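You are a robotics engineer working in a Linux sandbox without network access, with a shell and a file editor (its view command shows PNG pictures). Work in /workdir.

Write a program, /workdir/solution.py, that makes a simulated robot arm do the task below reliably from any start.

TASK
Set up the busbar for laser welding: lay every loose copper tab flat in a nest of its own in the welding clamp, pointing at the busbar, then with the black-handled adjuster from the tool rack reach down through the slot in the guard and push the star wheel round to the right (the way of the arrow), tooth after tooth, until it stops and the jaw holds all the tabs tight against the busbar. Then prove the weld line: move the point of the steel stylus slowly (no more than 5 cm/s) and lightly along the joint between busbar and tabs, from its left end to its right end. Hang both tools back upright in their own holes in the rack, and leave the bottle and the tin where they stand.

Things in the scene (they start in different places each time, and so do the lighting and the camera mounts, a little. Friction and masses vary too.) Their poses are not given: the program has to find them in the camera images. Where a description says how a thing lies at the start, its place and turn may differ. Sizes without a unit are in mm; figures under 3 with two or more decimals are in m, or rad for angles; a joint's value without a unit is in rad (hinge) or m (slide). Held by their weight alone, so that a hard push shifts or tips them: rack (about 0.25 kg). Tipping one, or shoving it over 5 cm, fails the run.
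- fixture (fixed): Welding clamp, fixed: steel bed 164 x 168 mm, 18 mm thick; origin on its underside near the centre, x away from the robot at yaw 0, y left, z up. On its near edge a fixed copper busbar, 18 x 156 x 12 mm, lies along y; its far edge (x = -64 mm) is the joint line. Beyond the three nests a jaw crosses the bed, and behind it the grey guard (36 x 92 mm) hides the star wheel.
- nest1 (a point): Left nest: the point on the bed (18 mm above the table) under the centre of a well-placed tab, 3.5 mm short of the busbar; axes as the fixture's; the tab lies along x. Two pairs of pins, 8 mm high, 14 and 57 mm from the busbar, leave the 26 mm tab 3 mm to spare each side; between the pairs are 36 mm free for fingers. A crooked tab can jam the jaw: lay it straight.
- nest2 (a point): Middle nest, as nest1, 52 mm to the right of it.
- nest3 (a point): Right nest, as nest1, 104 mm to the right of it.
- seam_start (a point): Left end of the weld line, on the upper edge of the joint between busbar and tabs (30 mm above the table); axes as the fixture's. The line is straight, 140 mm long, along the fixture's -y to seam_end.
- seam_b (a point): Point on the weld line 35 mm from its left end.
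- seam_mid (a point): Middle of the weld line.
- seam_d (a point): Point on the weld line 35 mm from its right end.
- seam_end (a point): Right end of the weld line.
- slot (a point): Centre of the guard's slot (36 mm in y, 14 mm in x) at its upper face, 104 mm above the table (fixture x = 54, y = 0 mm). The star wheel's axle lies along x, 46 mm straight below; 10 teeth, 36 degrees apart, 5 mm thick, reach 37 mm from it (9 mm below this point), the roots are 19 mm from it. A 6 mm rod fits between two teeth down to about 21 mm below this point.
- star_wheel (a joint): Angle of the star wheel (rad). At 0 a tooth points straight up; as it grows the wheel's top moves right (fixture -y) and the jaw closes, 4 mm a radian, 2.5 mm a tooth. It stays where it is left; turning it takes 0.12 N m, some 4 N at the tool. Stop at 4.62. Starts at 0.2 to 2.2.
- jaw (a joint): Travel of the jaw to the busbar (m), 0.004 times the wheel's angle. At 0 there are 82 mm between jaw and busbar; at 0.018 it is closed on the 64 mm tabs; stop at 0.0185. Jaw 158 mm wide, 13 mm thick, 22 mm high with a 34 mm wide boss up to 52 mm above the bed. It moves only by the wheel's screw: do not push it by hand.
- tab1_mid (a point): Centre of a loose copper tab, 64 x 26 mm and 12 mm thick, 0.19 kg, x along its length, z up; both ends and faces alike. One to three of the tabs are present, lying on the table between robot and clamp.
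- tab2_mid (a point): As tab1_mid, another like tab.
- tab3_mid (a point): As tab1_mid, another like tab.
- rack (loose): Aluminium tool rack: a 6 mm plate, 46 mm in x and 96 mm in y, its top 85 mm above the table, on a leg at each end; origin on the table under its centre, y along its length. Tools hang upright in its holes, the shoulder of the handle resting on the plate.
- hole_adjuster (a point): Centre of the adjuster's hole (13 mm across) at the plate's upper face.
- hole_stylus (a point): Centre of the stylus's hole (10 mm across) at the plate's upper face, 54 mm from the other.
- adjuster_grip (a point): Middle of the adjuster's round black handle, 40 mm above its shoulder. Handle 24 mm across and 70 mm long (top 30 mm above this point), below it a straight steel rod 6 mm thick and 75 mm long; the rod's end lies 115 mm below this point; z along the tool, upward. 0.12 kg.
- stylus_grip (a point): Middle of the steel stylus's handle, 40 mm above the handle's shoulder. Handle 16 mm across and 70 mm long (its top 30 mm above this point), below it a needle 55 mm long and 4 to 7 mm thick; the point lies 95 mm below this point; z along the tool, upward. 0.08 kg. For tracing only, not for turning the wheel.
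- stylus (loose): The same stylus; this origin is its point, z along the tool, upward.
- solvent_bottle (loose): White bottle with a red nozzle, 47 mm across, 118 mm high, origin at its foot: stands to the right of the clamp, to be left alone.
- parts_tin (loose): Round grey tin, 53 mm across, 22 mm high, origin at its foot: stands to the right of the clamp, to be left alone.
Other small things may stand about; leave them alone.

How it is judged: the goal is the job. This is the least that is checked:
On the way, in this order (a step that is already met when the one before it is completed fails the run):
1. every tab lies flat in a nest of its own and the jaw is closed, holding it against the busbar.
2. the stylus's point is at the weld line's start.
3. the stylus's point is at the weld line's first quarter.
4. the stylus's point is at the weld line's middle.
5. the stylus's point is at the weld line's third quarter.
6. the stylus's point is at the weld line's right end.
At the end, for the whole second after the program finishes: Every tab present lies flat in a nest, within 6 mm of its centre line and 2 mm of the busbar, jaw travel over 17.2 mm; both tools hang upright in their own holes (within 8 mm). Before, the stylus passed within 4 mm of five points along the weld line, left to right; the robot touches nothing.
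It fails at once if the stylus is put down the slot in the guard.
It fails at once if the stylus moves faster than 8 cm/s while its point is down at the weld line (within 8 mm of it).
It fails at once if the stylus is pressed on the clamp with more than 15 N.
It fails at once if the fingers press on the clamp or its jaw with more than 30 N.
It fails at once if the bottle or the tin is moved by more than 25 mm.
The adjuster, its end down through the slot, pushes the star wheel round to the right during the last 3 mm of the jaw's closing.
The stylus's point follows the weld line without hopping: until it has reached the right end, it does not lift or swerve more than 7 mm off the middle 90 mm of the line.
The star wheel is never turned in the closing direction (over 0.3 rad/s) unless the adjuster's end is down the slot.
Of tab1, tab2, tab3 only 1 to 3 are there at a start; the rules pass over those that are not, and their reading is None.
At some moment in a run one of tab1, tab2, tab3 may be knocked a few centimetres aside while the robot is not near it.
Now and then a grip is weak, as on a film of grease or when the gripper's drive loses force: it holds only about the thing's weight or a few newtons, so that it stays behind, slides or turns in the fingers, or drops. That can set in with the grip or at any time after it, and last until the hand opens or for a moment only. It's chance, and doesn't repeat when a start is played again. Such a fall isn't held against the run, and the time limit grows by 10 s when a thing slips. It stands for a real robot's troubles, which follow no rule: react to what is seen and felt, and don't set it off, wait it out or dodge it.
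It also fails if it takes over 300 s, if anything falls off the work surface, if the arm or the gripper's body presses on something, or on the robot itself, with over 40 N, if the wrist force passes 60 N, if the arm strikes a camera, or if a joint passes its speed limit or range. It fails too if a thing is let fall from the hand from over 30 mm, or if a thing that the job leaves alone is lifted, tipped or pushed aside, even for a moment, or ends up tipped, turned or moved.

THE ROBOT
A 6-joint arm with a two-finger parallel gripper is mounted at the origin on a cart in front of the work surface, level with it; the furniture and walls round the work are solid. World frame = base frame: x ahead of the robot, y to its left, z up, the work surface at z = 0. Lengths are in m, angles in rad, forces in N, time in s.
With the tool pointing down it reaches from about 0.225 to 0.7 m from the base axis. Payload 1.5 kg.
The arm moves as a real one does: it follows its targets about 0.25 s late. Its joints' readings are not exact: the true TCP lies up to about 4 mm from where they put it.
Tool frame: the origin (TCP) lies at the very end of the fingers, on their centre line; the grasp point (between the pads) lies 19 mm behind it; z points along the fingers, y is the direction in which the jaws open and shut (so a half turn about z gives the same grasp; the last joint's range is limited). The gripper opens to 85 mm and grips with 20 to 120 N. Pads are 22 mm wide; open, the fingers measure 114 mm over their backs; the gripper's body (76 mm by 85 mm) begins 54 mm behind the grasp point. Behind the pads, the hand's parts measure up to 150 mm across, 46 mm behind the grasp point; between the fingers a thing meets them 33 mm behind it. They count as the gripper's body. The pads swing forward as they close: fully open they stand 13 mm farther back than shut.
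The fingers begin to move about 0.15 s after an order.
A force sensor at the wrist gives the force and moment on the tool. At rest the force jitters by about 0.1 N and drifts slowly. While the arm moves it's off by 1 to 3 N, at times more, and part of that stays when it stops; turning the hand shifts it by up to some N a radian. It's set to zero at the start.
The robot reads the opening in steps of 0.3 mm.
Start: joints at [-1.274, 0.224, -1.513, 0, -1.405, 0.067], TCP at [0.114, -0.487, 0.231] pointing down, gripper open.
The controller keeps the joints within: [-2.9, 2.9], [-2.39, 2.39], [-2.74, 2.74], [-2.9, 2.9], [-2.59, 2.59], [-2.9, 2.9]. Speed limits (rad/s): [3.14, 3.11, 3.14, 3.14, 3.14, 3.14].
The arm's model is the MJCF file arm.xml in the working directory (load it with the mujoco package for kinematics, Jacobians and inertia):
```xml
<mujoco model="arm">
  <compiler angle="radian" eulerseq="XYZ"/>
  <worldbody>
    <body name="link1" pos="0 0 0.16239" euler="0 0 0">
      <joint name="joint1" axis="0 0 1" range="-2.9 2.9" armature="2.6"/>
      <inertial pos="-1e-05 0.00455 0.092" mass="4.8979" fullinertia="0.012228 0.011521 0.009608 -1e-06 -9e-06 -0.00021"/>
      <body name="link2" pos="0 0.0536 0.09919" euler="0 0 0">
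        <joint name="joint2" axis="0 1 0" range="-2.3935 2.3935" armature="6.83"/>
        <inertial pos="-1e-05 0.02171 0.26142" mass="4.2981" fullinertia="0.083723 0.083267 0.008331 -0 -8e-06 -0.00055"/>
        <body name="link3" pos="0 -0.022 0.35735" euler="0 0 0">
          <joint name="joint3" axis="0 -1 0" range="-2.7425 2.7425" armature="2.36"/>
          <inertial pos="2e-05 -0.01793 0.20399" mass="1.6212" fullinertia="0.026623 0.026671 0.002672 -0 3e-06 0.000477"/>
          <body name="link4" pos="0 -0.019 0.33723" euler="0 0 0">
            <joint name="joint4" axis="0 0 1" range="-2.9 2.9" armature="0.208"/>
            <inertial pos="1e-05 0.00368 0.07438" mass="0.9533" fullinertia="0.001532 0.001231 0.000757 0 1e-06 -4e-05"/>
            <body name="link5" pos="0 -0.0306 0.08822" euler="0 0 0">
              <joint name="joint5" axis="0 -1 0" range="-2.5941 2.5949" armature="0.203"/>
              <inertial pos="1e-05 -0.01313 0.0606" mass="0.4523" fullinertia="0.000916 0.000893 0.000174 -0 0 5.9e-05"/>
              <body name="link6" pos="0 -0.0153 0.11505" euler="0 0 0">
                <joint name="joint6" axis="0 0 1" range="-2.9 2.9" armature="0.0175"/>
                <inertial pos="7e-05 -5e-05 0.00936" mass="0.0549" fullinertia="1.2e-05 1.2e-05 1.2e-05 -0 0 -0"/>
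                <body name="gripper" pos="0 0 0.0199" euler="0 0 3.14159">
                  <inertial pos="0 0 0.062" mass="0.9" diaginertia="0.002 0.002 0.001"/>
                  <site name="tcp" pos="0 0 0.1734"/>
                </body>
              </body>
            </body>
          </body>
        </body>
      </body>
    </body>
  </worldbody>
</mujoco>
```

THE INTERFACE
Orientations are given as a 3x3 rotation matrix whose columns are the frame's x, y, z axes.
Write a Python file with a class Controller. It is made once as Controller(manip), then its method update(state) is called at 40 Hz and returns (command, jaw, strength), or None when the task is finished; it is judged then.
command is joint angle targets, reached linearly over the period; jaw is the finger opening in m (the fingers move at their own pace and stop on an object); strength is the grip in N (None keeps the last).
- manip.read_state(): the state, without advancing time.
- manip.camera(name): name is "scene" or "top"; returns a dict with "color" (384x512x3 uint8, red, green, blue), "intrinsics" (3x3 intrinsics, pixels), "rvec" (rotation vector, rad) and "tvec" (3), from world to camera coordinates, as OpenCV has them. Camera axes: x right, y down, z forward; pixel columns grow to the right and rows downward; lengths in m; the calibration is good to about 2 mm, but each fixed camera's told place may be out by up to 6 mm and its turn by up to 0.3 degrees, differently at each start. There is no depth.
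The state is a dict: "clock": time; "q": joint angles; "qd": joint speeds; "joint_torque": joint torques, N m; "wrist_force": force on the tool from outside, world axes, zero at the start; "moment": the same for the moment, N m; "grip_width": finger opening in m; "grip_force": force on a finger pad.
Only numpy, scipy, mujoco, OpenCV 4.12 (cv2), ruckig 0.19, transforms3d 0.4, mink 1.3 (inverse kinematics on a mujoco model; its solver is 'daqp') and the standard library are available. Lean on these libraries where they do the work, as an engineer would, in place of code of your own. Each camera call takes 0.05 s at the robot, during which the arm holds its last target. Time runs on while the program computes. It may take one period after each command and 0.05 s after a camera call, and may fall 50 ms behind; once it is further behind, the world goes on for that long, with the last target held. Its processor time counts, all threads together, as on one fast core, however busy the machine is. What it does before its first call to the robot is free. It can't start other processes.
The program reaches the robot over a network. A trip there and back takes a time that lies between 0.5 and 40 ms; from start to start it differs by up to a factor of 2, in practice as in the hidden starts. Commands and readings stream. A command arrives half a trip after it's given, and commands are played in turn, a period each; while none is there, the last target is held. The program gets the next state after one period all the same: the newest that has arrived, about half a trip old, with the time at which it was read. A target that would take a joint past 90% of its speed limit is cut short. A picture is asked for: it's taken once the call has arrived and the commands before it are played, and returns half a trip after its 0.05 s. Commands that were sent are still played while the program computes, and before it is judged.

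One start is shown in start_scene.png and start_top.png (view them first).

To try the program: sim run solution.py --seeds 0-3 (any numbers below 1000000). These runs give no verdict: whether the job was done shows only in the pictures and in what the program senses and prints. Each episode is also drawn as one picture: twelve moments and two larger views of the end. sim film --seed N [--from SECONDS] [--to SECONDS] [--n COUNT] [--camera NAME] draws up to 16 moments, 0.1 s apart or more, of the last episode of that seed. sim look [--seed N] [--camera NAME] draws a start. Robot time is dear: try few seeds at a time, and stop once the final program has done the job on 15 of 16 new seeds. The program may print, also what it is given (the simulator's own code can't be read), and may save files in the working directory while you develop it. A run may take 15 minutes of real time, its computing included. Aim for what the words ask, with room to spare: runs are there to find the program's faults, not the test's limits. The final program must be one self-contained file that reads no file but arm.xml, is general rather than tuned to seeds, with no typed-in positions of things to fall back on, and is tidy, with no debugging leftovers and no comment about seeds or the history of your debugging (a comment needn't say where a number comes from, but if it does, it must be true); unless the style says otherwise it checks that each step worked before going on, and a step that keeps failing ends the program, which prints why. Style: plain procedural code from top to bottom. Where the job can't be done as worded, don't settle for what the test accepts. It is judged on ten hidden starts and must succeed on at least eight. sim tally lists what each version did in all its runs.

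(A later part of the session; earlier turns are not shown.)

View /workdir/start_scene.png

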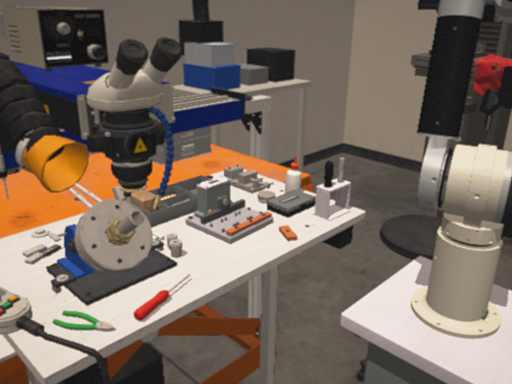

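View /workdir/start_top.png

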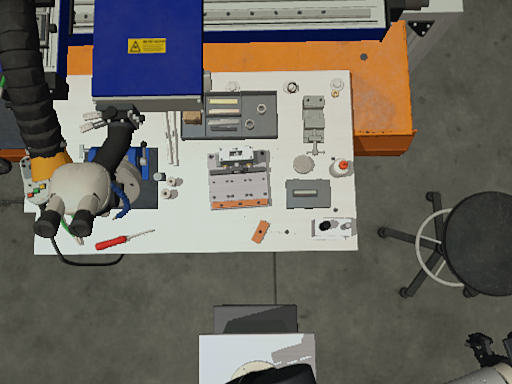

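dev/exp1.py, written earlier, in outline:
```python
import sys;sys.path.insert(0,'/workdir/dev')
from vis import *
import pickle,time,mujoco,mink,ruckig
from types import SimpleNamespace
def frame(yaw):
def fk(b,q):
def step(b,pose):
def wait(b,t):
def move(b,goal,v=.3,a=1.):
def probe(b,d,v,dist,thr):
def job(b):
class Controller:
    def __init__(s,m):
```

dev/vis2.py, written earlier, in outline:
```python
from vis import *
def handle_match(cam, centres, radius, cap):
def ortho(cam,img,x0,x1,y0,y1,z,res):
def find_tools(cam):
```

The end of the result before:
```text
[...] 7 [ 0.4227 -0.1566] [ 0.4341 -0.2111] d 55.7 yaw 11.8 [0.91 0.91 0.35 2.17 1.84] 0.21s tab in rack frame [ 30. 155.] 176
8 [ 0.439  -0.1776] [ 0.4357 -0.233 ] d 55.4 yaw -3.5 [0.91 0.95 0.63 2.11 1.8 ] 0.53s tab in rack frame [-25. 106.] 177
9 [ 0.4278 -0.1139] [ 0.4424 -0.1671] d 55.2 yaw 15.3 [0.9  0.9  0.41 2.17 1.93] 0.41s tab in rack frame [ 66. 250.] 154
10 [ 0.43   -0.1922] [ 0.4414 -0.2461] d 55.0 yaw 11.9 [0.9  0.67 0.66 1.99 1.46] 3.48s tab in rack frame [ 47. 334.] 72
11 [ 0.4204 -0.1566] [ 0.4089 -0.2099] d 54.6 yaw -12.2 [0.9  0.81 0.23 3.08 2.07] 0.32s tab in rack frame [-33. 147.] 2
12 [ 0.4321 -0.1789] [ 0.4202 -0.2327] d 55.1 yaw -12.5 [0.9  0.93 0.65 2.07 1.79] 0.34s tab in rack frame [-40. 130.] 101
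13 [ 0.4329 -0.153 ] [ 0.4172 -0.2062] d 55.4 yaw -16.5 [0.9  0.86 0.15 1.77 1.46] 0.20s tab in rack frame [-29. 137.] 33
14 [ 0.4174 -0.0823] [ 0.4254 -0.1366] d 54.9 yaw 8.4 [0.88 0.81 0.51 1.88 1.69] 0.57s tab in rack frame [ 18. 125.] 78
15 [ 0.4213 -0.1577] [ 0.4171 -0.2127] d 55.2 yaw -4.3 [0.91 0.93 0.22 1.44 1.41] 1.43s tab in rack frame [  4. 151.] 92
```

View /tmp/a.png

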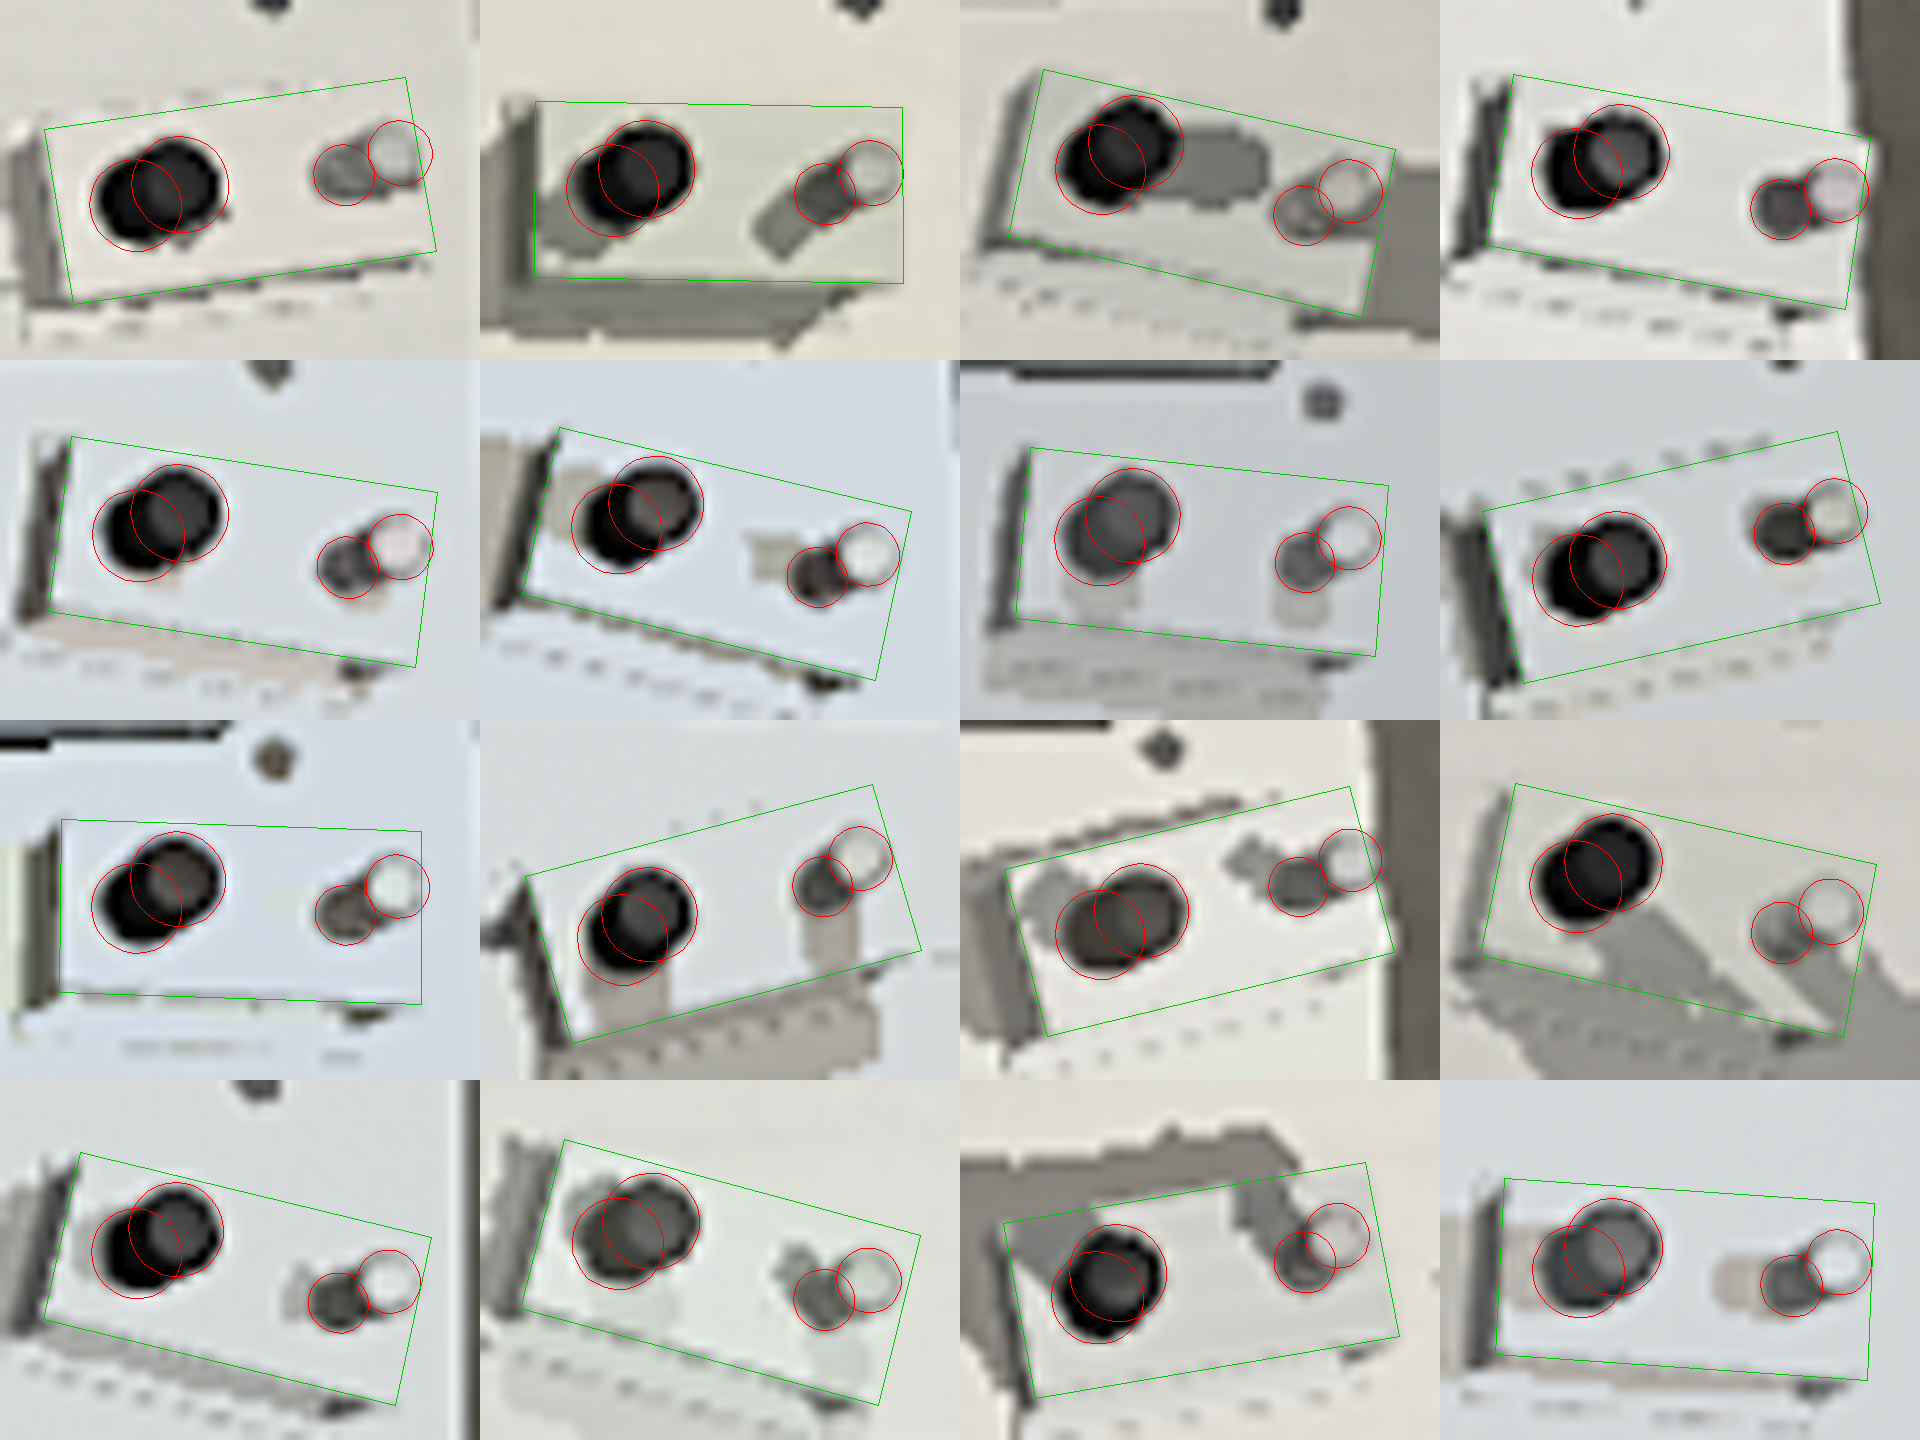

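```bash
cd /workdir; cat > dev/t4.py <<'E'
import sys;sys.path.insert(0,'dev')
from exp1 import *
from scipy.signal import lfilter
L,P=pickle.load(open('data/exp1.pkl','rb'))
model=mujoco.MjModel.from_xml_path('arm.xml');d=mujoco.MjData(model)
Q=L[:,15:21];cfg=mink.Configuration(model);cfg.update(Q[0]);task=mink.FrameTask('tcp','site',1.,.3);C=[]
for l in L:
    d.qpos[:]=l[15:21];mujoco.mj_kinematics(model,d);R=d.site_xmat[0].reshape(3,3)
    task.set_target(mink.SE3.from_rotation_and_translation(mink.SO3.from_matrix(frame(np.arctan2(R[1,0],R[0,0]))),l[1:4]))
    for _ in range(3): cfg.integrate_inplace(mink.solve_ik(cfg,[task],1.,'daqp',damping=1e-9),1.)
    C.append(cfg.q.copy())
C=np.array(C);t=np.arange(len(C))*.025
for j in (0,1,2,4):
    def f(p):
        u=np.interp(t-p[0],t,C[:,j])-C[0,j];a=np.exp(-.025/p[1]);return lfilter([1-a],[1,-a],u)+C[0,j]-Q[:,j]
    r=least_squares(f,[.15,.08]);print(j,r.x,r.x.sum(),np.std(r.fun))
E
python dev/t4.py
cat > dev/t5.py <<'E'
import sys;sys.path.insert(0,'dev')
from vis2 import *
import pickle
from scipy.ndimage import gaussian_filter
SP={'near':[(-.05,n+s*.0195,.022) for n in (-.052,0,.052) for s in (-1,1)],'far':[(-.007,n+s*.019,.022) for n in (-.052,0,.052) for s in (-1,1)],'scr':[(-.0745,y,.031) for y in (-.052,0,.052)],'bolt':[(.068,y,.022) for y in (-.0735,.0735)],'g':[(x,y,.104) for x in (.041,.0675) for y in (-.04,.04)]}
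for s in range(16):
    d=pickle.load(open(f'data/s{s}.pkl','rb'));c=prep(d['top'])
    b=[b for b in blobs(c) if b[2][0]>.14 and b[2][1]<.025][0]
    ctr=unproject(c,project(c,np.r_[b[0],.01]),.024); yaw=b[1]-np.pi/2
    pose=np.r_[ctr+rot2(yaw)@[.073,0],yaw]
    g=gaussian_filter(c['grey'],.8)-gaussian_filter(c['grey'],2.5)
    from scipy.ndimage import spline_filter
    g=spline_filter(g)
    def fit(P,free):
        f=lambda p: map_coordinates(g,project(c,place(pose+np.r_[p[:2]*1e-3,p[2]*.01*free],P)).T[::-1],prefilter=False).mean()
        o=minimize(f,[0,0,0],method='Nelder-Mead',options=dict(initial_simplex=np.r_[[[0,0,0]],np.eye(3)],xatol=.02,fatol=.01));return o.x*[1,1,.573*free],o.fun
    r=fit(np.concatenate(list(SP.values())),1)
    print(s,r[0].round(2),round(r[1]),{k:fit(np.array(v),0)[0][:2].round(1).tolist() for k,v in SP.items()})
E
python dev/t5.py
```

```text
0 [0.13591534 0.12785499] 0.2637703345373229 0.0007983370847925974
1 [0.1478028 0.1193709] 0.2671737053608116 0.002301381518776528
2 [0.14139501 0.13242565] 0.27382066131111865 0.0021120328464867034
4 [0.13177619 0.13780938] 0.2695855753735549 0.0022829571802472563
0 [-0.52 -0.63  0.26] -53 {'near': [-0.7, -1.1], 'far': [-0.8, -0.8], 'scr': [-1.1, -0.6], 'bolt': [-0.3, -0.4], 'g': [0.2, -0.1]}
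1 [-1.01  0.02 -0.1 ] -45 {'near': [-1.3, 0.2], 'far': [-1.2, 0.2], 'scr': [-1.2, 0.3], 'bolt': [-0.8, 0.2], 'g': [-0.5, -0.5]}
2 [-0.63 -0.25  0.35] -48 {'near': [-0.8, -0.8], 'far': [-0.8, -0.8], 'scr': [-1.7, -0.2], 'bolt': [0.2, 0.5], 'g': [0.1, 0.4]}
3 [-0.01 -0.81 -0.03] -56 {'near': [-0.2, -0.9], 'far': [0.0, -0.8], 'scr': [-0.8, -0.7], 'bolt': [0.5, -1.1], 'g': [0.2, -0.8]}
4 [-0.63 -1.13  0.07] -55 {'near': [-0.6, -1.2], 'far': [-0.7, -1.2], 'scr': [-0.5, -1.1], 'bolt': [-1.1, -1.3], 'g': [-0.3, -0.9]}
5 [-0.63 -0.09  0.41] -57 {'near': [-0.6, -0.4], 'far': [-0.9, -0.0], 'scr': [-0.6, -0.6], 'bolt': [-0.9, 0.3], 'g': [-0.2, 0.2]}
6 [-0.32  0.72  0.15] -46 {'near': [-0.4, 0.6], 'far': [-0.6, 0.6], 'scr': [-0.8, 0.5], 'bolt': [-0.3, 0.7], 'g': [0.7, 1.2]}
7 [-0.25 -1.16 -0.13] -51 {'near': [-0.3, -1.1], 'far': [-0.3, -1.2], 'scr': [-0.5, -0.7], 'bolt': [-0.2, -1.4], 'g': [-0.1, -1.3]}
8 [-0.17 -1.4  -0.1 ] -56 {'near': [-0.3, -1.7], 'far': [-0.1, -1.2], 'scr': [-0.9, -1.1], 'bolt': [-0.3, -1.9], 'g': [0.5, -1.2]}
9 [-0.79 -0.44 -0.02] -54 {'near': [-0.8, -0.5], 'far': [-1.0, -0.4], 'scr': [-1.5, -0.5], 'bolt': [-1.1, -0.6], 'g': [-0.0, -0.3]}
10 [-0.54  0.02  0.  ] -40 {'near': [-0.3, 0.2], 'far': [-0.7, 0.2], 'scr': [-0.8, -0.2], 'bolt': [-0.6, 0.3], 'g': [-0.6, -0.3]}
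11 [-0.47  0.1   0.31] -48 {'near': [-0.8, -0.4], 'far': [-0.6, 0.1], 'scr': [-1.0, -0.3], 'bolt': [-0.3, 0.3], 'g': [0.3, 0.6]}
12 [-0.45 -0.28  0.05] -55 {'near': [-0.4, -0.4], 'far': [-0.5, -0.3], 'scr': [-0.8, -0.1], 'bolt': [-0.6, -0.4], 'g': [-0.2, -0.1]}
13 [-0.44 -1.22  0.04] -46 {'near': [-0.4, -1.4], 'far': [-0.5, -1.2], 'scr': [-0.8, -1.0], 'bolt': [-0.1, -1.2], 'g': [-0.6, -1.1]}
14 [-0.11 -0.57  0.12] -53 {'near': [-0.1, -0.6], 'far': [-0.1, -0.5], 'scr': [-0.6, -0.6], 'bolt': [-0.0, -0.4], 'g': [-0.0, -0.7]}
15 [-0.38  0.41  0.  ] -46 {'near': [-0.4, 0.3], 'far': [-0.6, 0.5], 'scr': [-2.2, 0.3], 'bolt': [-0.6, 0.3], 'g': [0.6, 0.4]}
```

```bash
cd /workdir; cat > solution.py <<'E'
"""Set up a busbar for laser welding: nest the tabs, close the clamp, trace the weld line.

The job is the generator `job` at the bottom; every `yield` in this file is one control period.
Positions are kept in the world as the top camera sees it. `bot.offset`, found by touching the
clamp, takes them to the arm's own coordinates. A hand pose is (x, y, z, yaw, pitch), where pitch
turns the hand about the axis along which the fingers shut.
"""
from collections import deque
from types import SimpleNamespace

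import cv2
import mink
import mujoco
import numpy as np
import ruckig
from scipy.ndimage import gaussian_filter, map_coordinates, maximum_filter
from scipy.optimize import least_squares, minimize
from scipy.spatial.transform import Rotation

DT = 0.025
UP = np.array([0.0, 0.0, 1.0])
PARK = np.array([0.26, 0.0, 0.2, 0.0, 0.0])    # leaves both cameras a clear view
SAFE_Z = 0.2                                    # the empty hand clears everything at this height
PAD_HALF_WIDTH = 0.011

# The clamp, in its own frame.
BED_Z, BUSBAR_Z, GUARD_Z = 0.018, 0.030, 0.104
BUSBAR_FRONT, SEAM_X, SEAM_HALF = -0.082, -0.064, 0.070
GUARD_FRONT, GUARD_HALF, SLOT_X = 0.036, 0.046, 0.054
NEST_X, NEST_YS = -0.0285, (0.052, 0.0, -0.052)
DARK_SPOTS = np.array(
    [(x, y + side * 0.019, 0.022) for x in (-0.050, -0.007) for y in NEST_YS for side in (-1, 1)]
    + [(-0.0745, y, 0.031) for y in NEST_YS]
    + [(0.068, y, 0.022) for y in (-0.0735, 0.0735)]
    + [(x, y, GUARD_Z) for x in (0.0415, 0.068) for y in (-0.04, 0.04)])   # pins and screw heads

TAB_LENGTH, TAB_WIDTH, TAB_THICK = 0.064, 0.026, 0.012
TAB_OPENING, TAB_GRIP_Z, TAB_CARRY_Z = 0.042, 0.003, 0.062

PLATE_Z, HANDLE_TOP, HOLE_SPACING = 0.085, 0.155, 0.054
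TOOL_GRIP_Z = 0.111                             # height of the fingertips on a racked tool


class Failure(Exception):
    """A step that keeps failing; it ends the program."""


def say(bot, text):
    print(f"{bot.state['clock']:6.1f} s  {text}")


# ---------------------------------------------------------------- geometry

def rot2(angle):
    return np.array([[np.cos(angle), -np.sin(angle)], [np.sin(angle), np.cos(angle)]])


def to_world(frame, points):
    """Points given in a frame (x, y, yaw) that stands on the table, in the world."""
    points = np.array(points, float)
    points[..., :2] = points[..., :2] @ rot2(frame[2]).T + frame[:2]
    return points


def to_frame(frame, points):
    points = np.array(points, float)
    points[..., :2] = (points[..., :2] - frame[:2]) @ rot2(frame[2])
    return points


def axis(frame, x, y):
    return np.r_[rot2(frame[2]) @ [x, y], 0.0]


def fold(angle):
    """The same line's angle between -90 and 90 degrees."""
    return (angle + np.pi / 2) % np.pi - np.pi / 2


def hand_matrix(pose):
    return Rotation.from_euler("ZYX", [pose[3], pose[4], np.pi]).as_matrix()


def box_distance(points, centre, half):
    """Signed distance of points from a box along the axes."""
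    over = np.abs(points - centre) - half
    return np.linalg.norm(np.maximum(over, 0), axis=-1) + np.minimum(over.max(-1), 0)


# ---------------------------------------------------------------- cameras

def picture(bot, name):
    cam = dict(bot.manip.camera(name))
    cam["R"] = cv2.Rodrigues(np.asarray(cam["rvec"], float))[0]
    cam["eye"] = -cam["R"].T @ cam["tvec"]
    red, green, blue = cam["color"].astype(np.float32).transpose(2, 0, 1)
    cam["grey"] = (red + green + blue) / 3
    warmth = (red - blue) / (red + blue + 20)
    warmth -= np.median(warmth[cam["grey"] > np.percentile(cam["grey"], 90)])
    cam["copper"] = np.where(green - blue > 0.15 * (red - blue), warmth, 0)
    return cam


def project(cam, points):
    p = (points @ cam["R"].T + cam["tvec"]) @ cam["intrinsics"].T
    return p[..., :2] / p[..., 2:]


def unproject(cam, pixels, z):
    """Where the rays through these pixels cross the level z."""
    pixels = np.concatenate([pixels, np.ones(pixels.shape[:-1] + (1,))], -1)
    rays = pixels @ np.linalg.inv(cam["intrinsics"]).T @ cam["R"]
    return (cam["eye"] + rays * (z - cam["eye"][2]) / rays[..., 2:])[..., :2]


def sample(image, pixels, order=1):
    return map_coordinates(image, [pixels[..., 1], pixels[..., 0]], order=order, mode="nearest")


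def window(centre, radius):
    """The pixels of a square about each centre."""
    steps = np.arange(-radius, radius + 1)
    return np.round(centre)[..., None, :] + np.stack(np.meshgrid(steps, steps), -1).reshape(-1, 2)


def plan_view(cam, layer, z):
    """The arm's reach on the level z, resampled at 2 mm, and the place of each sample."""
    x, y = np.meshgrid(np.arange(0.25, 0.72, 0.002), np.arange(-0.4, 0.4, 0.002), indexing="ij")
    points = np.stack([x, y, np.full_like(x, z)], -1)
    return sample(cam[layer], project(cam, points)), points[..., :2]


def polish(cost, start, steps):
    """Minimise a cost near a start; returns the place and the cost there."""
    simplex = np.vstack([np.zeros(len(start)), np.eye(len(start))])
    best = minimize(lambda u: cost(start + u * steps), simplex[0], method="Nelder-Mead",
                    options=dict(initial_simplex=simplex, xatol=0.05, fatol=np.inf))
    return start + best.x * steps, best.fun


def find_clamp(cam):
    """The clamp's frame, from the busbar and then the pins and screws, and the busbar's colour."""
    copper, xy = plan_view(cam, "copper", 0.025)
    count, labels = cv2.connectedComponents((copper > 0.13).astype(np.uint8))
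    spots = gaussian_filter(cam["grey"], 0.9) - gaussian_filter(cam["grey"], 2.5)
    found = []
    for label in range(1, count):
        blob = labels == label
        if blob.sum() < 400:
            continue
        spread, axes = np.linalg.eigh(np.cov(xy[blob].T))
        width, length = np.sqrt(12 * spread)
        if 0.14 < length < 0.175 and width < 0.03:
            yaw = fold(np.arctan2(axes[1, 0], axes[0, 0]))
            start = np.r_[xy[blob].mean(0) - rot2(yaw) @ [(BUSBAR_FRONT + SEAM_X) / 2, 0], yaw]
            frame, cost = polish(lambda f: sample(spots, project(cam, to_world(f, DARK_SPOTS))).mean(),
                                 start, np.array([0.001, 0.001, 0.01]))
            found.append((cost, frame, np.median(copper[blob])))
    if not found:
        raise Failure("the clamp's busbar is not in the top picture")
    return min(found, key=lambda f: f[0])[1:]


def on_bed(bot, xy):
    return box_distance(to_frame(bot.clamp, xy), [-0.002, 0], [0.082, 0.084]) < 0


def on_busbar(bot, cam, pixels):
    local = to_frame(bot.clamp, unproject(cam, pixels, 0.026))
    return box_distance(local, [(BUSBAR_FRONT + SEAM_X) / 2, 0], [0.009, 0.078]) < 0.0025


def fit_tab(bot, cam, start, floor):
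    """The frame of the tab that lies near `start` on the level `floor`."""
    pixels = window(project(cam, np.r_[start[:2], floor]), 16)
    pixels = pixels[~on_busbar(bot, cam, pixels)]
    xy = unproject(cam, pixels, floor + TAB_THICK / 2)
    half = np.array([TAB_LENGTH, TAB_WIDTH]) / 2
    near = box_distance(to_frame(start, xy), 0, half) < 0.007
    seen = np.clip(sample(cam["copper"], pixels[near]) / bot.copper, 0, 1)

    def misfit(frame):
        return np.clip(0.5 - box_distance(to_frame(frame, xy[near]), 0, half) / 0.004, 0, 1) - seen

    return least_squares(misfit, start, x_scale=[0.001, 0.001, 0.03], xtol=1e-4).x


def find_tabs(bot, cam):
    """Every tab in the top picture: its frame, the level it lies on, and its nest or None."""
    copper, xy = plan_view(cam, "copper", 0.006)
    pixels = project(cam, np.dstack([xy, np.full(copper.shape, 0.006)]))
    cover = np.clip(copper / bot.copper, 0, 1).astype(np.float32)
    cover[on_busbar(bot, cam, pixels)] = 0
    half = np.array([TAB_LENGTH, TAB_WIDTH]) / 2
    grid = window(np.zeros(2), 20)[:, ::-1].reshape(41, 41, 2) * 0.002
    yaws = np.radians(np.arange(-90, 90, 10))
    kernels = []
    for yaw in yaws:
        distance = box_distance(grid @ rot2(yaw), 0, half)
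        inside, rim = distance < -0.001, (distance > 0.002) & (distance < 0.006)
        kernels.append((inside / inside.sum() - 0.7 * rim / rim.sum()).astype(np.float32))
    scores = np.array([cv2.filter2D(cover, -1, kernel) for kernel in kernels])
    tabs = []
    while scores.max() > 0.62 and len(tabs) < 3:
        k, i, j = np.unravel_index(scores.argmax(), scores.shape)
        floor = BED_Z if on_bed(bot, xy[i, j]) else 0.0
        frame = fit_tab(bot, cam, np.r_[unproject(cam, pixels[i, j], floor + 0.006), yaws[k]], floor)
        scores[:, box_distance(to_frame(np.r_[xy[i, j], yaws[k]], xy), 0, half) < 0.008] = 0
        x, y = to_frame(bot.clamp, frame[:2])
        straight = abs(fold(frame[2] - bot.clamp[2])) < np.radians(6)
        nests = [n for n in NEST_YS if straight and abs(y - n) < 0.0035 and -0.0055 < x - NEST_X < 0.008]
        tabs.append(SimpleNamespace(frame=frame, floor=floor, nest=nests[0] if nests else None))
    return tabs


def handle_match(cam, centres, tool):
    """Correlation of the picture with the tool's upright handle, standing at each of the centres."""
    centres = np.atleast_2d(centres)
    pixels = window(project(cam, np.c_[centres, np.full(len(centres), 0.12)]), 9)
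    top = unproject(cam, pixels, tool.seen_top) - centres[:, None]
    down = unproject(cam, pixels, PLATE_Z) - centres[:, None] - top
    along = np.clip(-(top * down).sum(-1) / (down * down).sum(-1), 0, 1)
    off_axis = np.linalg.norm(top + along[..., None] * down, axis=-1)

    def within(radius, distance):
        return np.clip(0.5 + (radius - distance) / 0.003, 0, 1)

    model = tool.shine * within(tool.radius - 0.0012, np.linalg.norm(top, axis=-1))
    model -= within(tool.radius, off_axis)
    weight = within(tool.radius + 0.005, off_axis)
    weight /= weight.sum(1, keepdims=True)
    seen = sample(cam["grey"], pixels)
    seen = seen - (weight * seen).sum(1, keepdims=True)
    model -= (weight * model).sum(1, keepdims=True)
    variance = (weight * model ** 2).sum(1) * ((weight * seen ** 2).sum(1) + 100)
    return (weight * seen * model).sum(1) / np.sqrt(variance)


def fit_handle(cam, start, tool):
    place, cost = polish(lambda p: -handle_match(cam, p, tool)[0], start, 0.001)
    return place, -cost


def find_rack(bot, cam):
    """Set the rack's frame and the tools' holes, from the pair of handles on the bright plate."""
    grey, xy = plan_view(cam, "grey", 0.12)
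    ring = cv2.circle(np.zeros((23, 23), np.float32), (11, 11), 10, 1, 2)
    core = cv2.dilate(grey, cv2.getStructuringElement(cv2.MORPH_ELLIPSE, (9, 9)))
    contrast = cv2.filter2D(grey, -1, ring / ring.sum()) - core
    peaks = contrast == maximum_filter(contrast, 15)
    starts = xy[peaks][np.argsort(-contrast[peaks])[:4]]
    angles = np.radians(np.arange(0, 360, 2))
    circle = HOLE_SPACING * np.c_[np.cos(angles), np.sin(angles)]
    pairs = []
    for start in starts:
        black, black_match = fit_handle(cam, start, bot.adjuster)
        if black_match < 0.7:
            continue
        matches = handle_match(cam, black + circle, bot.stylus)
        for peak in np.nonzero((matches == maximum_filter(matches, 11, mode="wrap")) & (matches > 0.35))[0]:
            steel, steel_match = fit_handle(cam, black + circle[peak], bot.stylus)
            misplaced = abs(np.linalg.norm(steel - black) - HOLE_SPACING) / 0.01
            pairs.append((black_match + steel_match - misplaced, black, steel))
    if not pairs:
        raise Failure("the two tools are not to be seen in the rack")
    bot.pairs = sorted(round(p[0], 2) for p in pairs)
    _, black, steel = max(pairs, key=lambda pair: pair[0])
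    bot.adjuster.hole, bot.stylus.hole = black, steel
    bot.rack = np.r_[(black + steel) / 2, fold(np.arctan2(*(black - steel)[::-1]) - np.pi / 2)]


# ---------------------------------------------------------------- moving and feeling

def measured_pose(bot):
    bot.data.qpos[:] = bot.state["q"]
    mujoco.mj_kinematics(bot.model, bot.data)
    matrix = bot.data.site("tcp").xmat.reshape(3, 3)
    return np.r_[bot.data.site("tcp").xpos - bot.offset, np.arctan2(matrix[1, 0], matrix[0, 0]), 0.0]


def tick(bot, pose):
    """Command a hand pose for one period."""
    bot.pose = np.array(pose, float)
    bot.task.set_target(mink.SE3.from_rotation_and_translation(
        mink.SO3.from_matrix(hand_matrix(pose)), bot.pose[:3] + bot.offset))
    for _ in range(2):
        bot.arm.integrate_inplace(mink.solve_ik(bot.arm, [bot.task], 1.0, "daqp", damping=1e-9), 1.0)
    yield bot.arm.q.copy(), bot.jaw, bot.strength
    bot.tcp = measured_pose(bot)[:3]
    bot.forces.append(np.array(bot.state["wrist_force"]))


def force(bot, periods=1):
    return np.mean(list(bot.forces)[-periods:], axis=0)


def wait(bot, seconds):
    for _ in range(round(seconds / DT)):
        yield from tick(bot, bot.pose)


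def settle(bot, tolerance=0.0005):
    for _ in range(round(1.2 / DT)):
        yield from tick(bot, bot.pose)
        if np.linalg.norm(bot.tcp - bot.pose[:3]) < tolerance and np.abs(bot.state["qd"]).max() < 0.03:
            break


def shifted(pose, shift):
    return pose + np.r_[shift, 0.0, 0.0]


def at_height(pose, z):
    return np.r_[pose[:2], z, pose[3:]]


def clamp_pose(bot, x, y, z):
    return np.r_[to_world(bot.clamp, [x, y, z]), bot.clamp[2], 0.0]


def path(start, goal, speed):
    """The poses of a straight, jerk-limited move, one a period."""
    change = goal - start
    length = max(np.linalg.norm(change[:3]), 0.17 * np.abs(change[3:]).max(), 1e-6)
    limits = ruckig.InputParameter(1)
    limits.current_position, limits.target_position = [0.0], [length]
    limits.max_velocity, limits.max_acceleration, limits.max_jerk = [speed], [0.8], [8.0]
    profile = ruckig.Trajectory(1)
    ruckig.Ruckig(1).calculate(limits, profile)
    times = np.minimum(np.arange(DT, profile.duration + DT, DT), profile.duration)
    return [start + change * profile.at_time(t)[0][0] / length for t in times]


def move(bot, goal, speed=0.3):
    for pose in path(bot.pose, goal, speed):
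        yield from tick(bot, pose)


def travel(bot, goal, height, speed=0.3):
    """Up to at least this height, across, and down to the goal."""
    height = max(height, goal[2])
    if bot.pose[2] < height:
        yield from move(bot, at_height(bot.pose, height), speed)
    yield from move(bot, at_height(goal, height), speed)
    if goal[2] < height:
        yield from wait(bot, 0.15)
        yield from move(bot, goal, min(speed, 0.2))


def feel(bot, direction, distance, speed, threshold=2.0):
    """Move until something resists. Returns the TCP's place at the touch, or None if there was none."""
    yield from settle(bot)
    yield from wait(bot, 0.1)
    rest = force(bot, 5)
    goal = shifted(bot.pose, direction * distance)
    for pose in path(bot.pose, goal, speed) + [goal] * 14:
        yield from tick(bot, pose)
        if (rest - force(bot)) @ direction > threshold:
            touch = bot.tcp.copy()
            back = (touch - bot.pose[:3]) @ direction - 0.0003
            yield from tick(bot, shifted(bot.pose, direction * back))
            return touch
    return None


def touch_clamp(bot, start, direction, distance, speed, what, threshold=2.0):
    """Feel for a face of the clamp from `start` and go back there. Returns the touch in the clamp's frame."""
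    yield from move(bot, start, 0.15)
    touch = yield from feel(bot, direction, distance, speed, threshold)
    yield from move(bot, shifted(bot.pose, -direction * 0.004), 0.04)
    if touch is None:
        raise Failure(f"{what} was not felt where it was seen")
    return to_frame(bot.clamp, touch)


def set_jaw(bot, opening, strength=None, speed=0.2):
    """Ramp the fingers to an opening and wait until they stand."""
    bot.strength = strength or bot.strength
    start = bot.state["grip_width"]
    for bot.jaw in np.linspace(start, opening, int(abs(opening - start) / speed / DT) + 2)[1:]:
        yield from tick(bot, bot.pose)
    yield from wait(bot, 0.25)
    for _ in range(10):
        before = bot.state["grip_width"]
        yield from wait(bot, 0.1)
        if abs(bot.state["grip_width"] - before) < 0.0005:
            break


def holds(bot, width):
    return abs(bot.state["grip_width"] - width) < 0.005


def look(bot):
    """Get out of the way and take the top picture."""
    near_rack = bot.pose[1] < bot.rack[1] + 0.16
    yield from move(bot, at_height(bot.pose, max(bot.pose[2], SAFE_Z if near_rack else 0.12)))
    yield from move(bot, PARK, 0.4)
    yield from settle(bot, 0.01)
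    return picture(bot, "top")


# ---------------------------------------------------------------- calibration

def calibrate(bot):
    """Touch the clamp with the shut fingers, to tie the arm's coordinates to the camera's."""
    ahead, left = axis(bot.clamp, 1, 0), axis(bot.clamp, 0, 1)
    bot.jaw, bot.strength = 0.0, 60
    start = clamp_pose(bot, -0.078, 0.026, BUSBAR_Z + 0.008)
    yield from travel(bot, start, 0.25)
    top = yield from touch_clamp(bot, start, -UP, 0.016, 0.005, "the busbar's top")
    correct(bot, UP * (top[2] - BUSBAR_Z))

    face, margin, fronts = BUSBAR_FRONT - PAD_HALF_WIDTH, 0.018, []
    for y in (0.05, -0.05):
        start = clamp_pose(bot, face - margin, y, BUSBAR_Z - 0.006)
        yield from travel(bot, start, 0.042)
        fronts.append((yield from touch_clamp(bot, start, ahead, 2 * margin, 0.008, "the busbar's front"))[0])
        face, margin = fronts[0], 0.005
    turn = (fronts[1] - fronts[0]) / 0.1
    correct(bot, ahead * (np.mean(fronts) - (BUSBAR_FRONT - PAD_HALF_WIDTH)))

    side, margin, sides = GUARD_HALF + 0.013, 0.018, []
    for sign in (1, -1):
        start = clamp_pose(bot, SLOT_X, sign * (side + margin), GUARD_Z - 0.006)
        yield from travel(bot, start, GUARD_Z + 0.012)
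        sides.append((yield from touch_clamp(bot, start, -sign * left, 2 * margin, 0.008, "the guard's side"))[1])
        side, margin = 2 * side - sides[0], 0.007
    correct(bot, left * (np.mean(sides) - turn * SLOT_X))
    bot.turn = turn
    say(bot, f"calibrated: offset {np.round(bot.offset * 1000, 1)} mm, turn {np.degrees(turn):.2f} sides {sides[0]-sides[1]:.4f}")


def correct(bot, shift):
    """Add to the arm's offset without moving the arm."""
    bot.offset = bot.offset + shift
    bot.pose = shifted(bot.pose, -shift)
    bot.tcp = bot.tcp - shift


# ---------------------------------------------------------------- tabs

def hand_outline(opening):
    """Points on the hand's outside, in the tool frame."""
    tip = opening / 2
    sections = [(0.0, 0.011, tip + 0.0145), (0.036, 0.012, tip + 0.016), (0.05, 0.015, tip + 0.03),
                (0.062, 0.018, tip + 0.033), (0.10, 0.019, 0.069)]      # height, half sizes in x and y
    heights = np.arange(0, 0.12, 0.006)
    wide, long = (np.interp(heights, *np.array(sections)[:, [0, k]].T) for k in (1, 2))
    fingers = [(sx * w, sy * y, -h) for h, w, l in zip(heights, wide, long)
               for sx in (-1, 0, 1) for sy in (-1, 1) for y in (l, l - 0.013)]
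    body = [(0.040 * np.cos(a), 0.044 * np.sin(a), -h)
            for a in np.arange(0, 2 * np.pi, np.pi / 10) for h in (0.073, 0.085, 0.1, 0.13)]
    return np.array(fingers + body)


def clearance(bot, pose, opening, others):
    """The least distance from the hand to the clamp, the rack, the tools and the other tabs."""
    points = pose[:3] + hand_outline(opening) @ hand_matrix(pose).T
    blocks = [(bot.clamp, (-0.002, 0), (0.083, 0.084), BED_Z),          # frame, centre, half size, top
              (bot.clamp, (-0.073, 0), (0.009, 0.078), BUSBAR_Z),
              (bot.clamp, (0.02, 0), (0.011, 0.079), 0.040),
              (bot.clamp, (0.02, 0), (0.011, 0.017), 0.070),
              (bot.clamp, (SLOT_X, 0), (0.018, GUARD_HALF), GUARD_Z),
              (bot.rack, (0, 0), (0.025, 0.048), PLATE_Z),
              (bot.rack, (0, 0), (0.012, 0.039), HANDLE_TOP)]
    blocks += [(t.frame, (0, 0), (TAB_LENGTH / 2, TAB_WIDTH / 2), t.floor + TAB_THICK) for t in others]
    return min(box_distance(to_frame(frame, points), [*centre, -1], [*half, top + 1]).min()
               for frame, centre, half, top in blocks)


def plan_grasp(bot, tab, others):
    """The best grasp: upright across the tab's middle if there is room, else one to pull it clear with."""
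    grasps = []
    for lengthwise, opening in ((False, TAB_OPENING), (True, 0.078)):
        for pitch in (0.0, -0.25, 0.25):
            for along in (0.0,) if lengthwise else (0.0, -0.016, 0.016):
                yaw = fold(tab.frame[2] + lengthwise * np.pi / 2 - bot.clamp[2]) + bot.clamp[2]
                z = tab.floor + (-0.003 if lengthwise else TAB_GRIP_Z) + abs(pitch) * PAD_HALF_WIDTH
                pose = np.r_[to_world(tab.frame, [along, 0, z]), yaw, pitch]
                plain = not (lengthwise or pitch or along)
                room = clearance(bot, at_height(pose, z + 0.009 * lengthwise + 0.004 * (tab.floor > 0)), opening, others)
                merit = min(room, 0.006) + 0.003 * plain - 0.0001 * (abs(pitch) > 0) - 0.01 * abs(along)
                grasps.append(SimpleNamespace(tab=tab, pose=pose, opening=opening, plain=plain, merit=merit,
                                              room=room, width=TAB_LENGTH if lengthwise else TAB_WIDTH))
    return max(grasps, key=lambda grasp: grasp.merit)


def free_spot(bot, cam, tab, others):
    """A place on the bare table, near the tab, where it could be grasped with room to spare."""
    white = np.percentile(cam["grey"], 90)
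    outline = window(np.zeros(2), 4) / 4 * [TAB_LENGTH / 2 + 0.008, TAB_WIDTH / 2 + 0.015]
    spots = []
    for step in window(np.zeros(2), 8) * 0.02:
        frame = tab.frame + np.r_[step, 0]
        points = to_world(frame, outline)
        own = box_distance(to_frame(tab.frame, points), 0, [TAB_LENGTH / 2, TAB_WIDTH / 2]) < 0.005
        pixels = project(cam, np.c_[points, np.zeros(len(points))])
        bare = (sample(cam["grey"], pixels) > 0.55 * white) & (sample(cam["copper"], pixels) < bot.copper / 2)
        if (bare | own).mean() > 0.97 and to_frame(bot.clamp, points)[:, 0].max() < BUSBAR_FRONT - 0.003:
            room = clearance(bot, np.r_[frame[:2], TAB_GRIP_Z, frame[2], 0], 0.06, others)
            spots.append((min(room, 0.015) - 0.05 * np.linalg.norm(step), frame))
    if not spots:
        raise Failure("there is no free place to put a tab down")
    return max(spots, key=lambda spot: spot[0])[1]


def lift_tab(bot, grasp):
    """Take a tab and lift it. Returns whether it came along."""
    bot.jaw = grasp.opening
    near_rack = grasp.pose[1] < bot.rack[1] + 0.16
    yield from travel(bot, shifted(grasp.pose, UP * 0.014), SAFE_Z if near_rack else 0.12)
    blocked = yield from feel(bot, -UP, 0.014, 0.012, 3.0)
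    if blocked is not None and blocked[2] > grasp.pose[2] + 0.004:
        say(bot, "the fingers met something above the tab's grasp")
        return False
    rest = force(bot, 4)
    yield from set_jaw(bot, grasp.width - 0.012, 60, 0.08)
    if not holds(bot, grasp.width):
        say(bot, f"no tab between the fingers")
        return False
    yield from move(bot, shifted(bot.pose, UP * 0.008), 0.04)
    return True


def lower_tab(bot, pose):
    """Set the held tab down at a hand pose. Returns whether it got all the way down."""
    yield from move(bot, shifted(pose, UP * 0.016), 0.1)
    touch = yield from feel(bot, -UP, 0.013, 0.012, 3.0)
    if touch is None:
        touch = yield from feel(bot, -UP, 0.007, 0.005, 1.5)
    say(bot, f"tab down at {None if touch is None else (touch[2]-pose[2])*1000}")
    return touch is None or touch[2] < pose[2] + 0.004


def let_go(bot, opening):
    yield from set_jaw(bot, opening, speed=0.06)
    yield from move(bot, shifted(bot.pose, UP * 0.02), 0.06)


def seat_tabs(bot):
    """Lay loose tabs in free nests until the camera shows all of them seated."""
    for _ in range(12):
        cam = yield from look(bot)
        tabs = find_tabs(bot, cam)
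        say(bot, str([(np.round(to_frame(bot.clamp, t.frame[:2]) * 1000, 1).tolist(), round(float(np.degrees(fold(t.frame[2] - bot.clamp[2]))), 1), t.nest) for t in tabs]))
        loose = [tab for tab in tabs if tab.nest is None]
        if not loose:
            if len(tabs) < bot.tab_count:
                raise Failure("a tab has gone out of sight")
            return
        grasp = max((plan_grasp(bot, tab, [t for t in tabs if t is not tab]) for tab in loose),
                    key=lambda g: g.merit + 0.01 * (g.tab.floor > 0) + 0.001 * g.pose[1])
        others = [tab for tab in tabs if tab is not grasp.tab]
        spot = free_spot(bot, cam, grasp.tab, others) if not grasp.plain else None
        say(bot, f"grasp {grasp.plain} {grasp.pose.round(3)} {grasp.room:.4f} {spot}")
        if not (yield from lift_tab(bot, grasp)):
            yield from let_go(bot, grasp.opening)
            continue
        if grasp.plain:
            taken = [to_frame(bot.clamp, tab.frame[:2])[1] for tab in others if tab.floor]
            nest = next(y for y in NEST_YS if all(abs(y - other) > 0.03 for other in taken))
            goal = clamp_pose(bot, NEST_X, nest + bot.turn * NEST_X, BED_Z + TAB_GRIP_Z)
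        else:
            goal = shifted(grasp.pose, np.r_[spot[:2] - grasp.tab.frame[:2], -grasp.tab.floor])
        yield from travel(bot, at_height(goal, TAB_CARRY_Z), TAB_CARRY_Z, 0.2)
        if holds(bot, grasp.width):
            yield from lower_tab(bot, goal)
        else:
            say(bot, "the tab has dropped")
        yield from let_go(bot, grasp.opening)
    raise Failure("the tabs could not be seated in their nests")


# ---------------------------------------------------------------- tools

def rack_pose(bot, tool):
    """The hand on the racked tool, its fingers shutting across the rack."""
    return np.r_[tool.hole, TOOL_GRIP_Z, bot.rack[2] + np.pi / 2, 0.0]


def take_tool(bot, tool):
    pose = rack_pose(bot, tool)
    bot.jaw = 0.048
    yield from travel(bot, at_height(pose, HANDLE_TOP + 0.015), SAFE_Z)
    yield from settle(bot, 0.002)
    yield from move(bot, pose, 0.06)
    yield from settle(bot)
    yield from set_jaw(bot, 2 * tool.radius - 0.01, 100, 0.05)
    if not holds(bot, 2 * tool.radius):
        raise Failure("no tool")
    yield from move(bot, at_height(pose, PLATE_Z + 0.005 + tool.reach), 0.04)
    yield from move(bot, at_height(pose, HANDLE_TOP + 0.015 + tool.reach))


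def hang_tool(bot, tool):
    pose = rack_pose(bot, tool)
    yield from travel(bot, at_height(pose, PLATE_Z + 0.004 + tool.reach), HANDLE_TOP + 0.015 + tool.reach)
    touch = yield from feel(bot, -UP, 0.01, 0.006)
    if touch is None:
        touch = yield from feel(bot, -UP, bot.pose[2] - pose[2] - 0.003, 0.02, 3)
    if touch is None:
        touch = yield from feel(bot, -UP, 0.008, 0.005)
    say(bot, f"hung {touch} {pose}")
    yield from set_jaw(bot, 0.048, speed=0.05)
    yield from move(bot, at_height(pose, HANDLE_TOP + 0.015), 0.08)


def close_jaw(bot):
    tool = bot.adjuster
    ahead, right = axis(bot.clamp, 1, 0), axis(bot.clamp, 0, -1)
    start = clamp_pose(bot, SLOT_X, -0.03, GUARD_Z + 0.005 + tool.reach)
    yield from travel(bot, start, bot.pose[2])
    top = yield from touch_clamp(bot, start, -UP, 0.012, 0.004, "the guard's top")
    reach = top[2] - GUARD_Z
    start = clamp_pose(bot, GUARD_FRONT - 0.011, -0.03, GUARD_Z - 0.006 + reach)
    yield from travel(bot, start, GUARD_Z + 0.005 + reach)
    front = yield from touch_clamp(bot, start, ahead, 0.016, 0.005, "the guard's front", 1.2)
    x = front[0] + 0.003 + SLOT_X - GUARD_FRONT
    say(bot, f"reach {reach:.4f} x {x:.4f}")
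    clear = GUARD_Z - 0.005 + reach
    yield from travel(bot, clamp_pose(bot, x, 0.0115, GUARD_Z + 0.004 + reach), GUARD_Z + 0.005 + reach)
    if (yield from feel(bot, -UP, 0.009, 0.008)) is not None:
        raise Failure("slot")
    for stroke in range(10):
        for y in (0.0115, 0.0):
            yield from move(bot, clamp_pose(bot, x, y, clear), 0.08)
            t = yield from feel(bot, -UP, 0.013, 0.012 if stroke else 0.007, 3)
            if t is None:
                break
            say(bot, f"tooth at depth {GUARD_Z + reach - t[2]:.4f}")
            yield from move(bot, at_height(bot.pose, clear), 0.05)
        stall = yield from feel(bot, right, y + 0.0125, 0.015, 11)
        yield from move(bot, shifted(bot.pose, -right * 0.003), 0.05)
        yield from move(bot, at_height(bot.pose, clear), 0.05)
        if stall is not None:
            say(bot, f"stall {stroke} {to_frame(bot.clamp, stall)}")
            break
    yield from move(bot, at_height(bot.pose, GUARD_Z + 0.005 + reach), 0.04)


def trace(bot):
    tool = bot.stylus
    ahead = axis(bot.clamp, 1, 0)
    tops = []
    reach, margin = tool.reach, 0.005
    for y in (-SEAM_HALF, SEAM_HALF):
        start = clamp_pose(bot, -0.073, y, BUSBAR_Z + margin + reach)
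        yield from travel(bot, start, bot.pose[2] if y < 0 else BUSBAR_Z + 0.02 + reach)
        top = yield from touch_clamp(bot, start, -UP, 2 * margin, 0.002, "the busbar's top", 1.2)
        tops.append(top[2])
        reach, margin = top[2] - BUSBAR_Z, 0.002
    start = clamp_pose(bot, BUSBAR_FRONT - 0.009, SEAM_HALF, BUSBAR_Z - 0.005 + reach)
    yield from travel(bot, start, BUSBAR_Z + 0.004 + reach, 0.05)
    front = yield from touch_clamp(bot, start, ahead, 0.014, 0.004, "the busbar's front", 1.2)
    x = front[0] + 0.002 + SEAM_X - BUSBAR_FRONT - 0.0005
    say(bot, f"tops {tops} x {x:.4f}")
    first = clamp_pose(bot, x, SEAM_HALF + bot.turn * SEAM_X, tops[1])
    last = clamp_pose(bot, x + 2 * SEAM_HALF * bot.turn, -SEAM_HALF + bot.turn * SEAM_X, tops[0])
    yield from travel(bot, shifted(first, UP * 0.001), BUSBAR_Z + 0.004 + reach, 0.03)
    yield from settle(bot)
    yield from wait(bot, 0.2)
    rest = force(bot, 8)
    yield from feel(bot, -UP, 0.002, 0.001, 1.0)
    lift = 0.0
    for pose in [first] * 20 + path(first, last, 0.02) + [last] * 20:
        press = (force(bot) - rest)[2]
        lift = np.clip(lift + np.clip(press - 1.5, -1.5, 6) * 0.00008 * DT, -0.0004, 0.002)
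        yield from tick(bot, shifted(pose, UP * lift))
    yield from move(bot, shifted(bot.pose, UP * 0.015), 0.03)


def job(bot):
    cam = picture(bot, "top")
    bot.clamp, bot.copper = find_clamp(cam)
    find_rack(bot, cam)
    bot.tab_count = len(find_tabs(bot, cam))
    yield from calibrate(bot)
    yield from seat_tabs(bot)
    yield from take_tool(bot, bot.adjuster)
    yield from close_jaw(bot)
    yield from hang_tool(bot, bot.adjuster)
    yield from seat_tabs(bot)
    yield from take_tool(bot, bot.stylus)
    yield from trace(bot)
    yield from hang_tool(bot, bot.stylus)
    cam = yield from look(bot)
    for tool in (bot.adjuster, bot.stylus):
        p, m = fit_handle(cam, tool.hole, tool)
        say(bot, f"{tool.name} {(p - tool.hole) * 1000} {m}")


def make_bot(manip):
    model = mujoco.MjModel.from_xml_path("arm.xml")
    bot = SimpleNamespace(
        manip=manip, model=model, data=mujoco.MjData(model), arm=mink.Configuration(model),
        task=mink.FrameTask("tcp", "site", position_cost=1.0, orientation_cost=0.3),
        offset=np.zeros(3), forces=deque(maxlen=40), jaw=0.085, strength=60,
        adjuster=SimpleNamespace(name="adjuster", radius=0.012, reach=0.101, shine=0.15, seen_top=0.151),
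        stylus=SimpleNamespace(name="stylus", radius=0.008, reach=0.081, shine=1.0, seen_top=HANDLE_TOP))
    bot.state = manip.read_state()
    bot.arm.update(np.array(bot.state["q"]))
    bot.pose = measured_pose(bot)
    return bot


class Controller:
    def __init__(self, manip):
        cv2.setNumThreads(1)
        self.bot = make_bot(manip)
        self.steps = job(self.bot)

    def update(self, state):
        self.bot.state = state
        try:
            return next(self.steps, None)
        except Failure as failure:
            say(self.bot, f"giving up: {failure}")
            return None
E
cat > dev/off.py <<'E'
import sys;sys.path.insert(0,'.')
from solution import *
import pickle,time
class M:
    def __init__(s,d): s.d=d
    def read_state(s): return s.d['state']
    def camera(s,n): return s.d[n][0]
def load(s):
    bot=make_bot(M(pickle.load(open(f'data/s{s}.pkl','rb'))));cam=picture(bot,'top')
    bot.clamp,bot.copper=find_clamp(cam);find_rack(bot,cam);return bot,cam
if __name__=='__main__':
  cv2.setNumThreads(1)
  for s in range(16):
    t=time.process_time();bot,cam=load(s);t1=time.process_time();tabs=find_tabs(bot,cam);t2=time.process_time()
    print(s,bot.clamp.round(4),round(float(bot.copper),2),bot.rack.round(3),'%.1f'%(np.linalg.norm(bot.adjuster.hole-bot.stylus.hole)*1e3),np.array(bot.pairs),'%.2f %.2f'%(t1-t,t2-t1))
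    for tab in tabs:
        o=[t for t in tabs if t is not tab];g=plan_grasp(bot,tab,o);print('    ',tab.frame.round(4),g.plain,round(g.room,4),'' if g.plain else (g.pose.round(3),free_spot(bot,cam,tab,o).round(3)))
E
OMP_NUM_THREADS=1 OPENBLAS_NUM_THREADS=1 python dev/off.py
```

```text
0 [ 0.5855  0.0921 -0.1141] 0.33 [ 0.432 -0.205  0.141] 54.7 [1.7] 2.41 1.09
     [ 0.434  -0.0497  0.036 ] True 0.0406 
     [ 0.4285  0.0606 -0.2259] True 0.0417 
     [0.4171 0.1726 1.0917] True 0.0483 
1 [0.5792 0.0807 0.108 ] 0.35 [ 0.426 -0.168 -0.044] 55.0 [1.32 1.63] 1.77 1.51
     [ 0.4243  0.0303 -0.1419] True 0.0149 
     [ 0.4203 -0.0335 -0.1342] True 0.0149 
     [ 0.411   0.1898 -1.4914] True 0.0459 
2 [ 0.556   0.0293 -0.0973] 0.36 [ 0.436 -0.191 -0.268] 54.7 [1.47] 0.47 0.55
     [0.445  0.1961 0.3973] True 0.0454 
     [ 0.6786 -0.3035 -0.017 ] True 0.194 
3 [0.4877 0.0267 0.019 ] 0.32 [ 0.426 -0.23  -0.2  ] 54.0 [1.3  1.66] 0.41 0.57
     [0.446  0.1639 0.5222] True 0.017 
Traceback (most recent call last):
  File "/workdir/dev/off.py", line 17, in <module>
    o=[t for t in tabs if t is not tab];g=plan_grasp(bot,tab,o);print('    ',tab.frame.round(4),g.plain,round(g.room,4),'' if g.plain else (g.pose.round(3),free_spot(bot,cam,tab,o).round(3)))
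                                                                                                                                                            ~~~~~~~~~^^^^^^^^^^^^^^^
  File "/workdir/solution.py", line 504, in free_spot
    raise Failure("there is no free place to put a tab down")
solution.Failure: there is no free place to put a tab down
```

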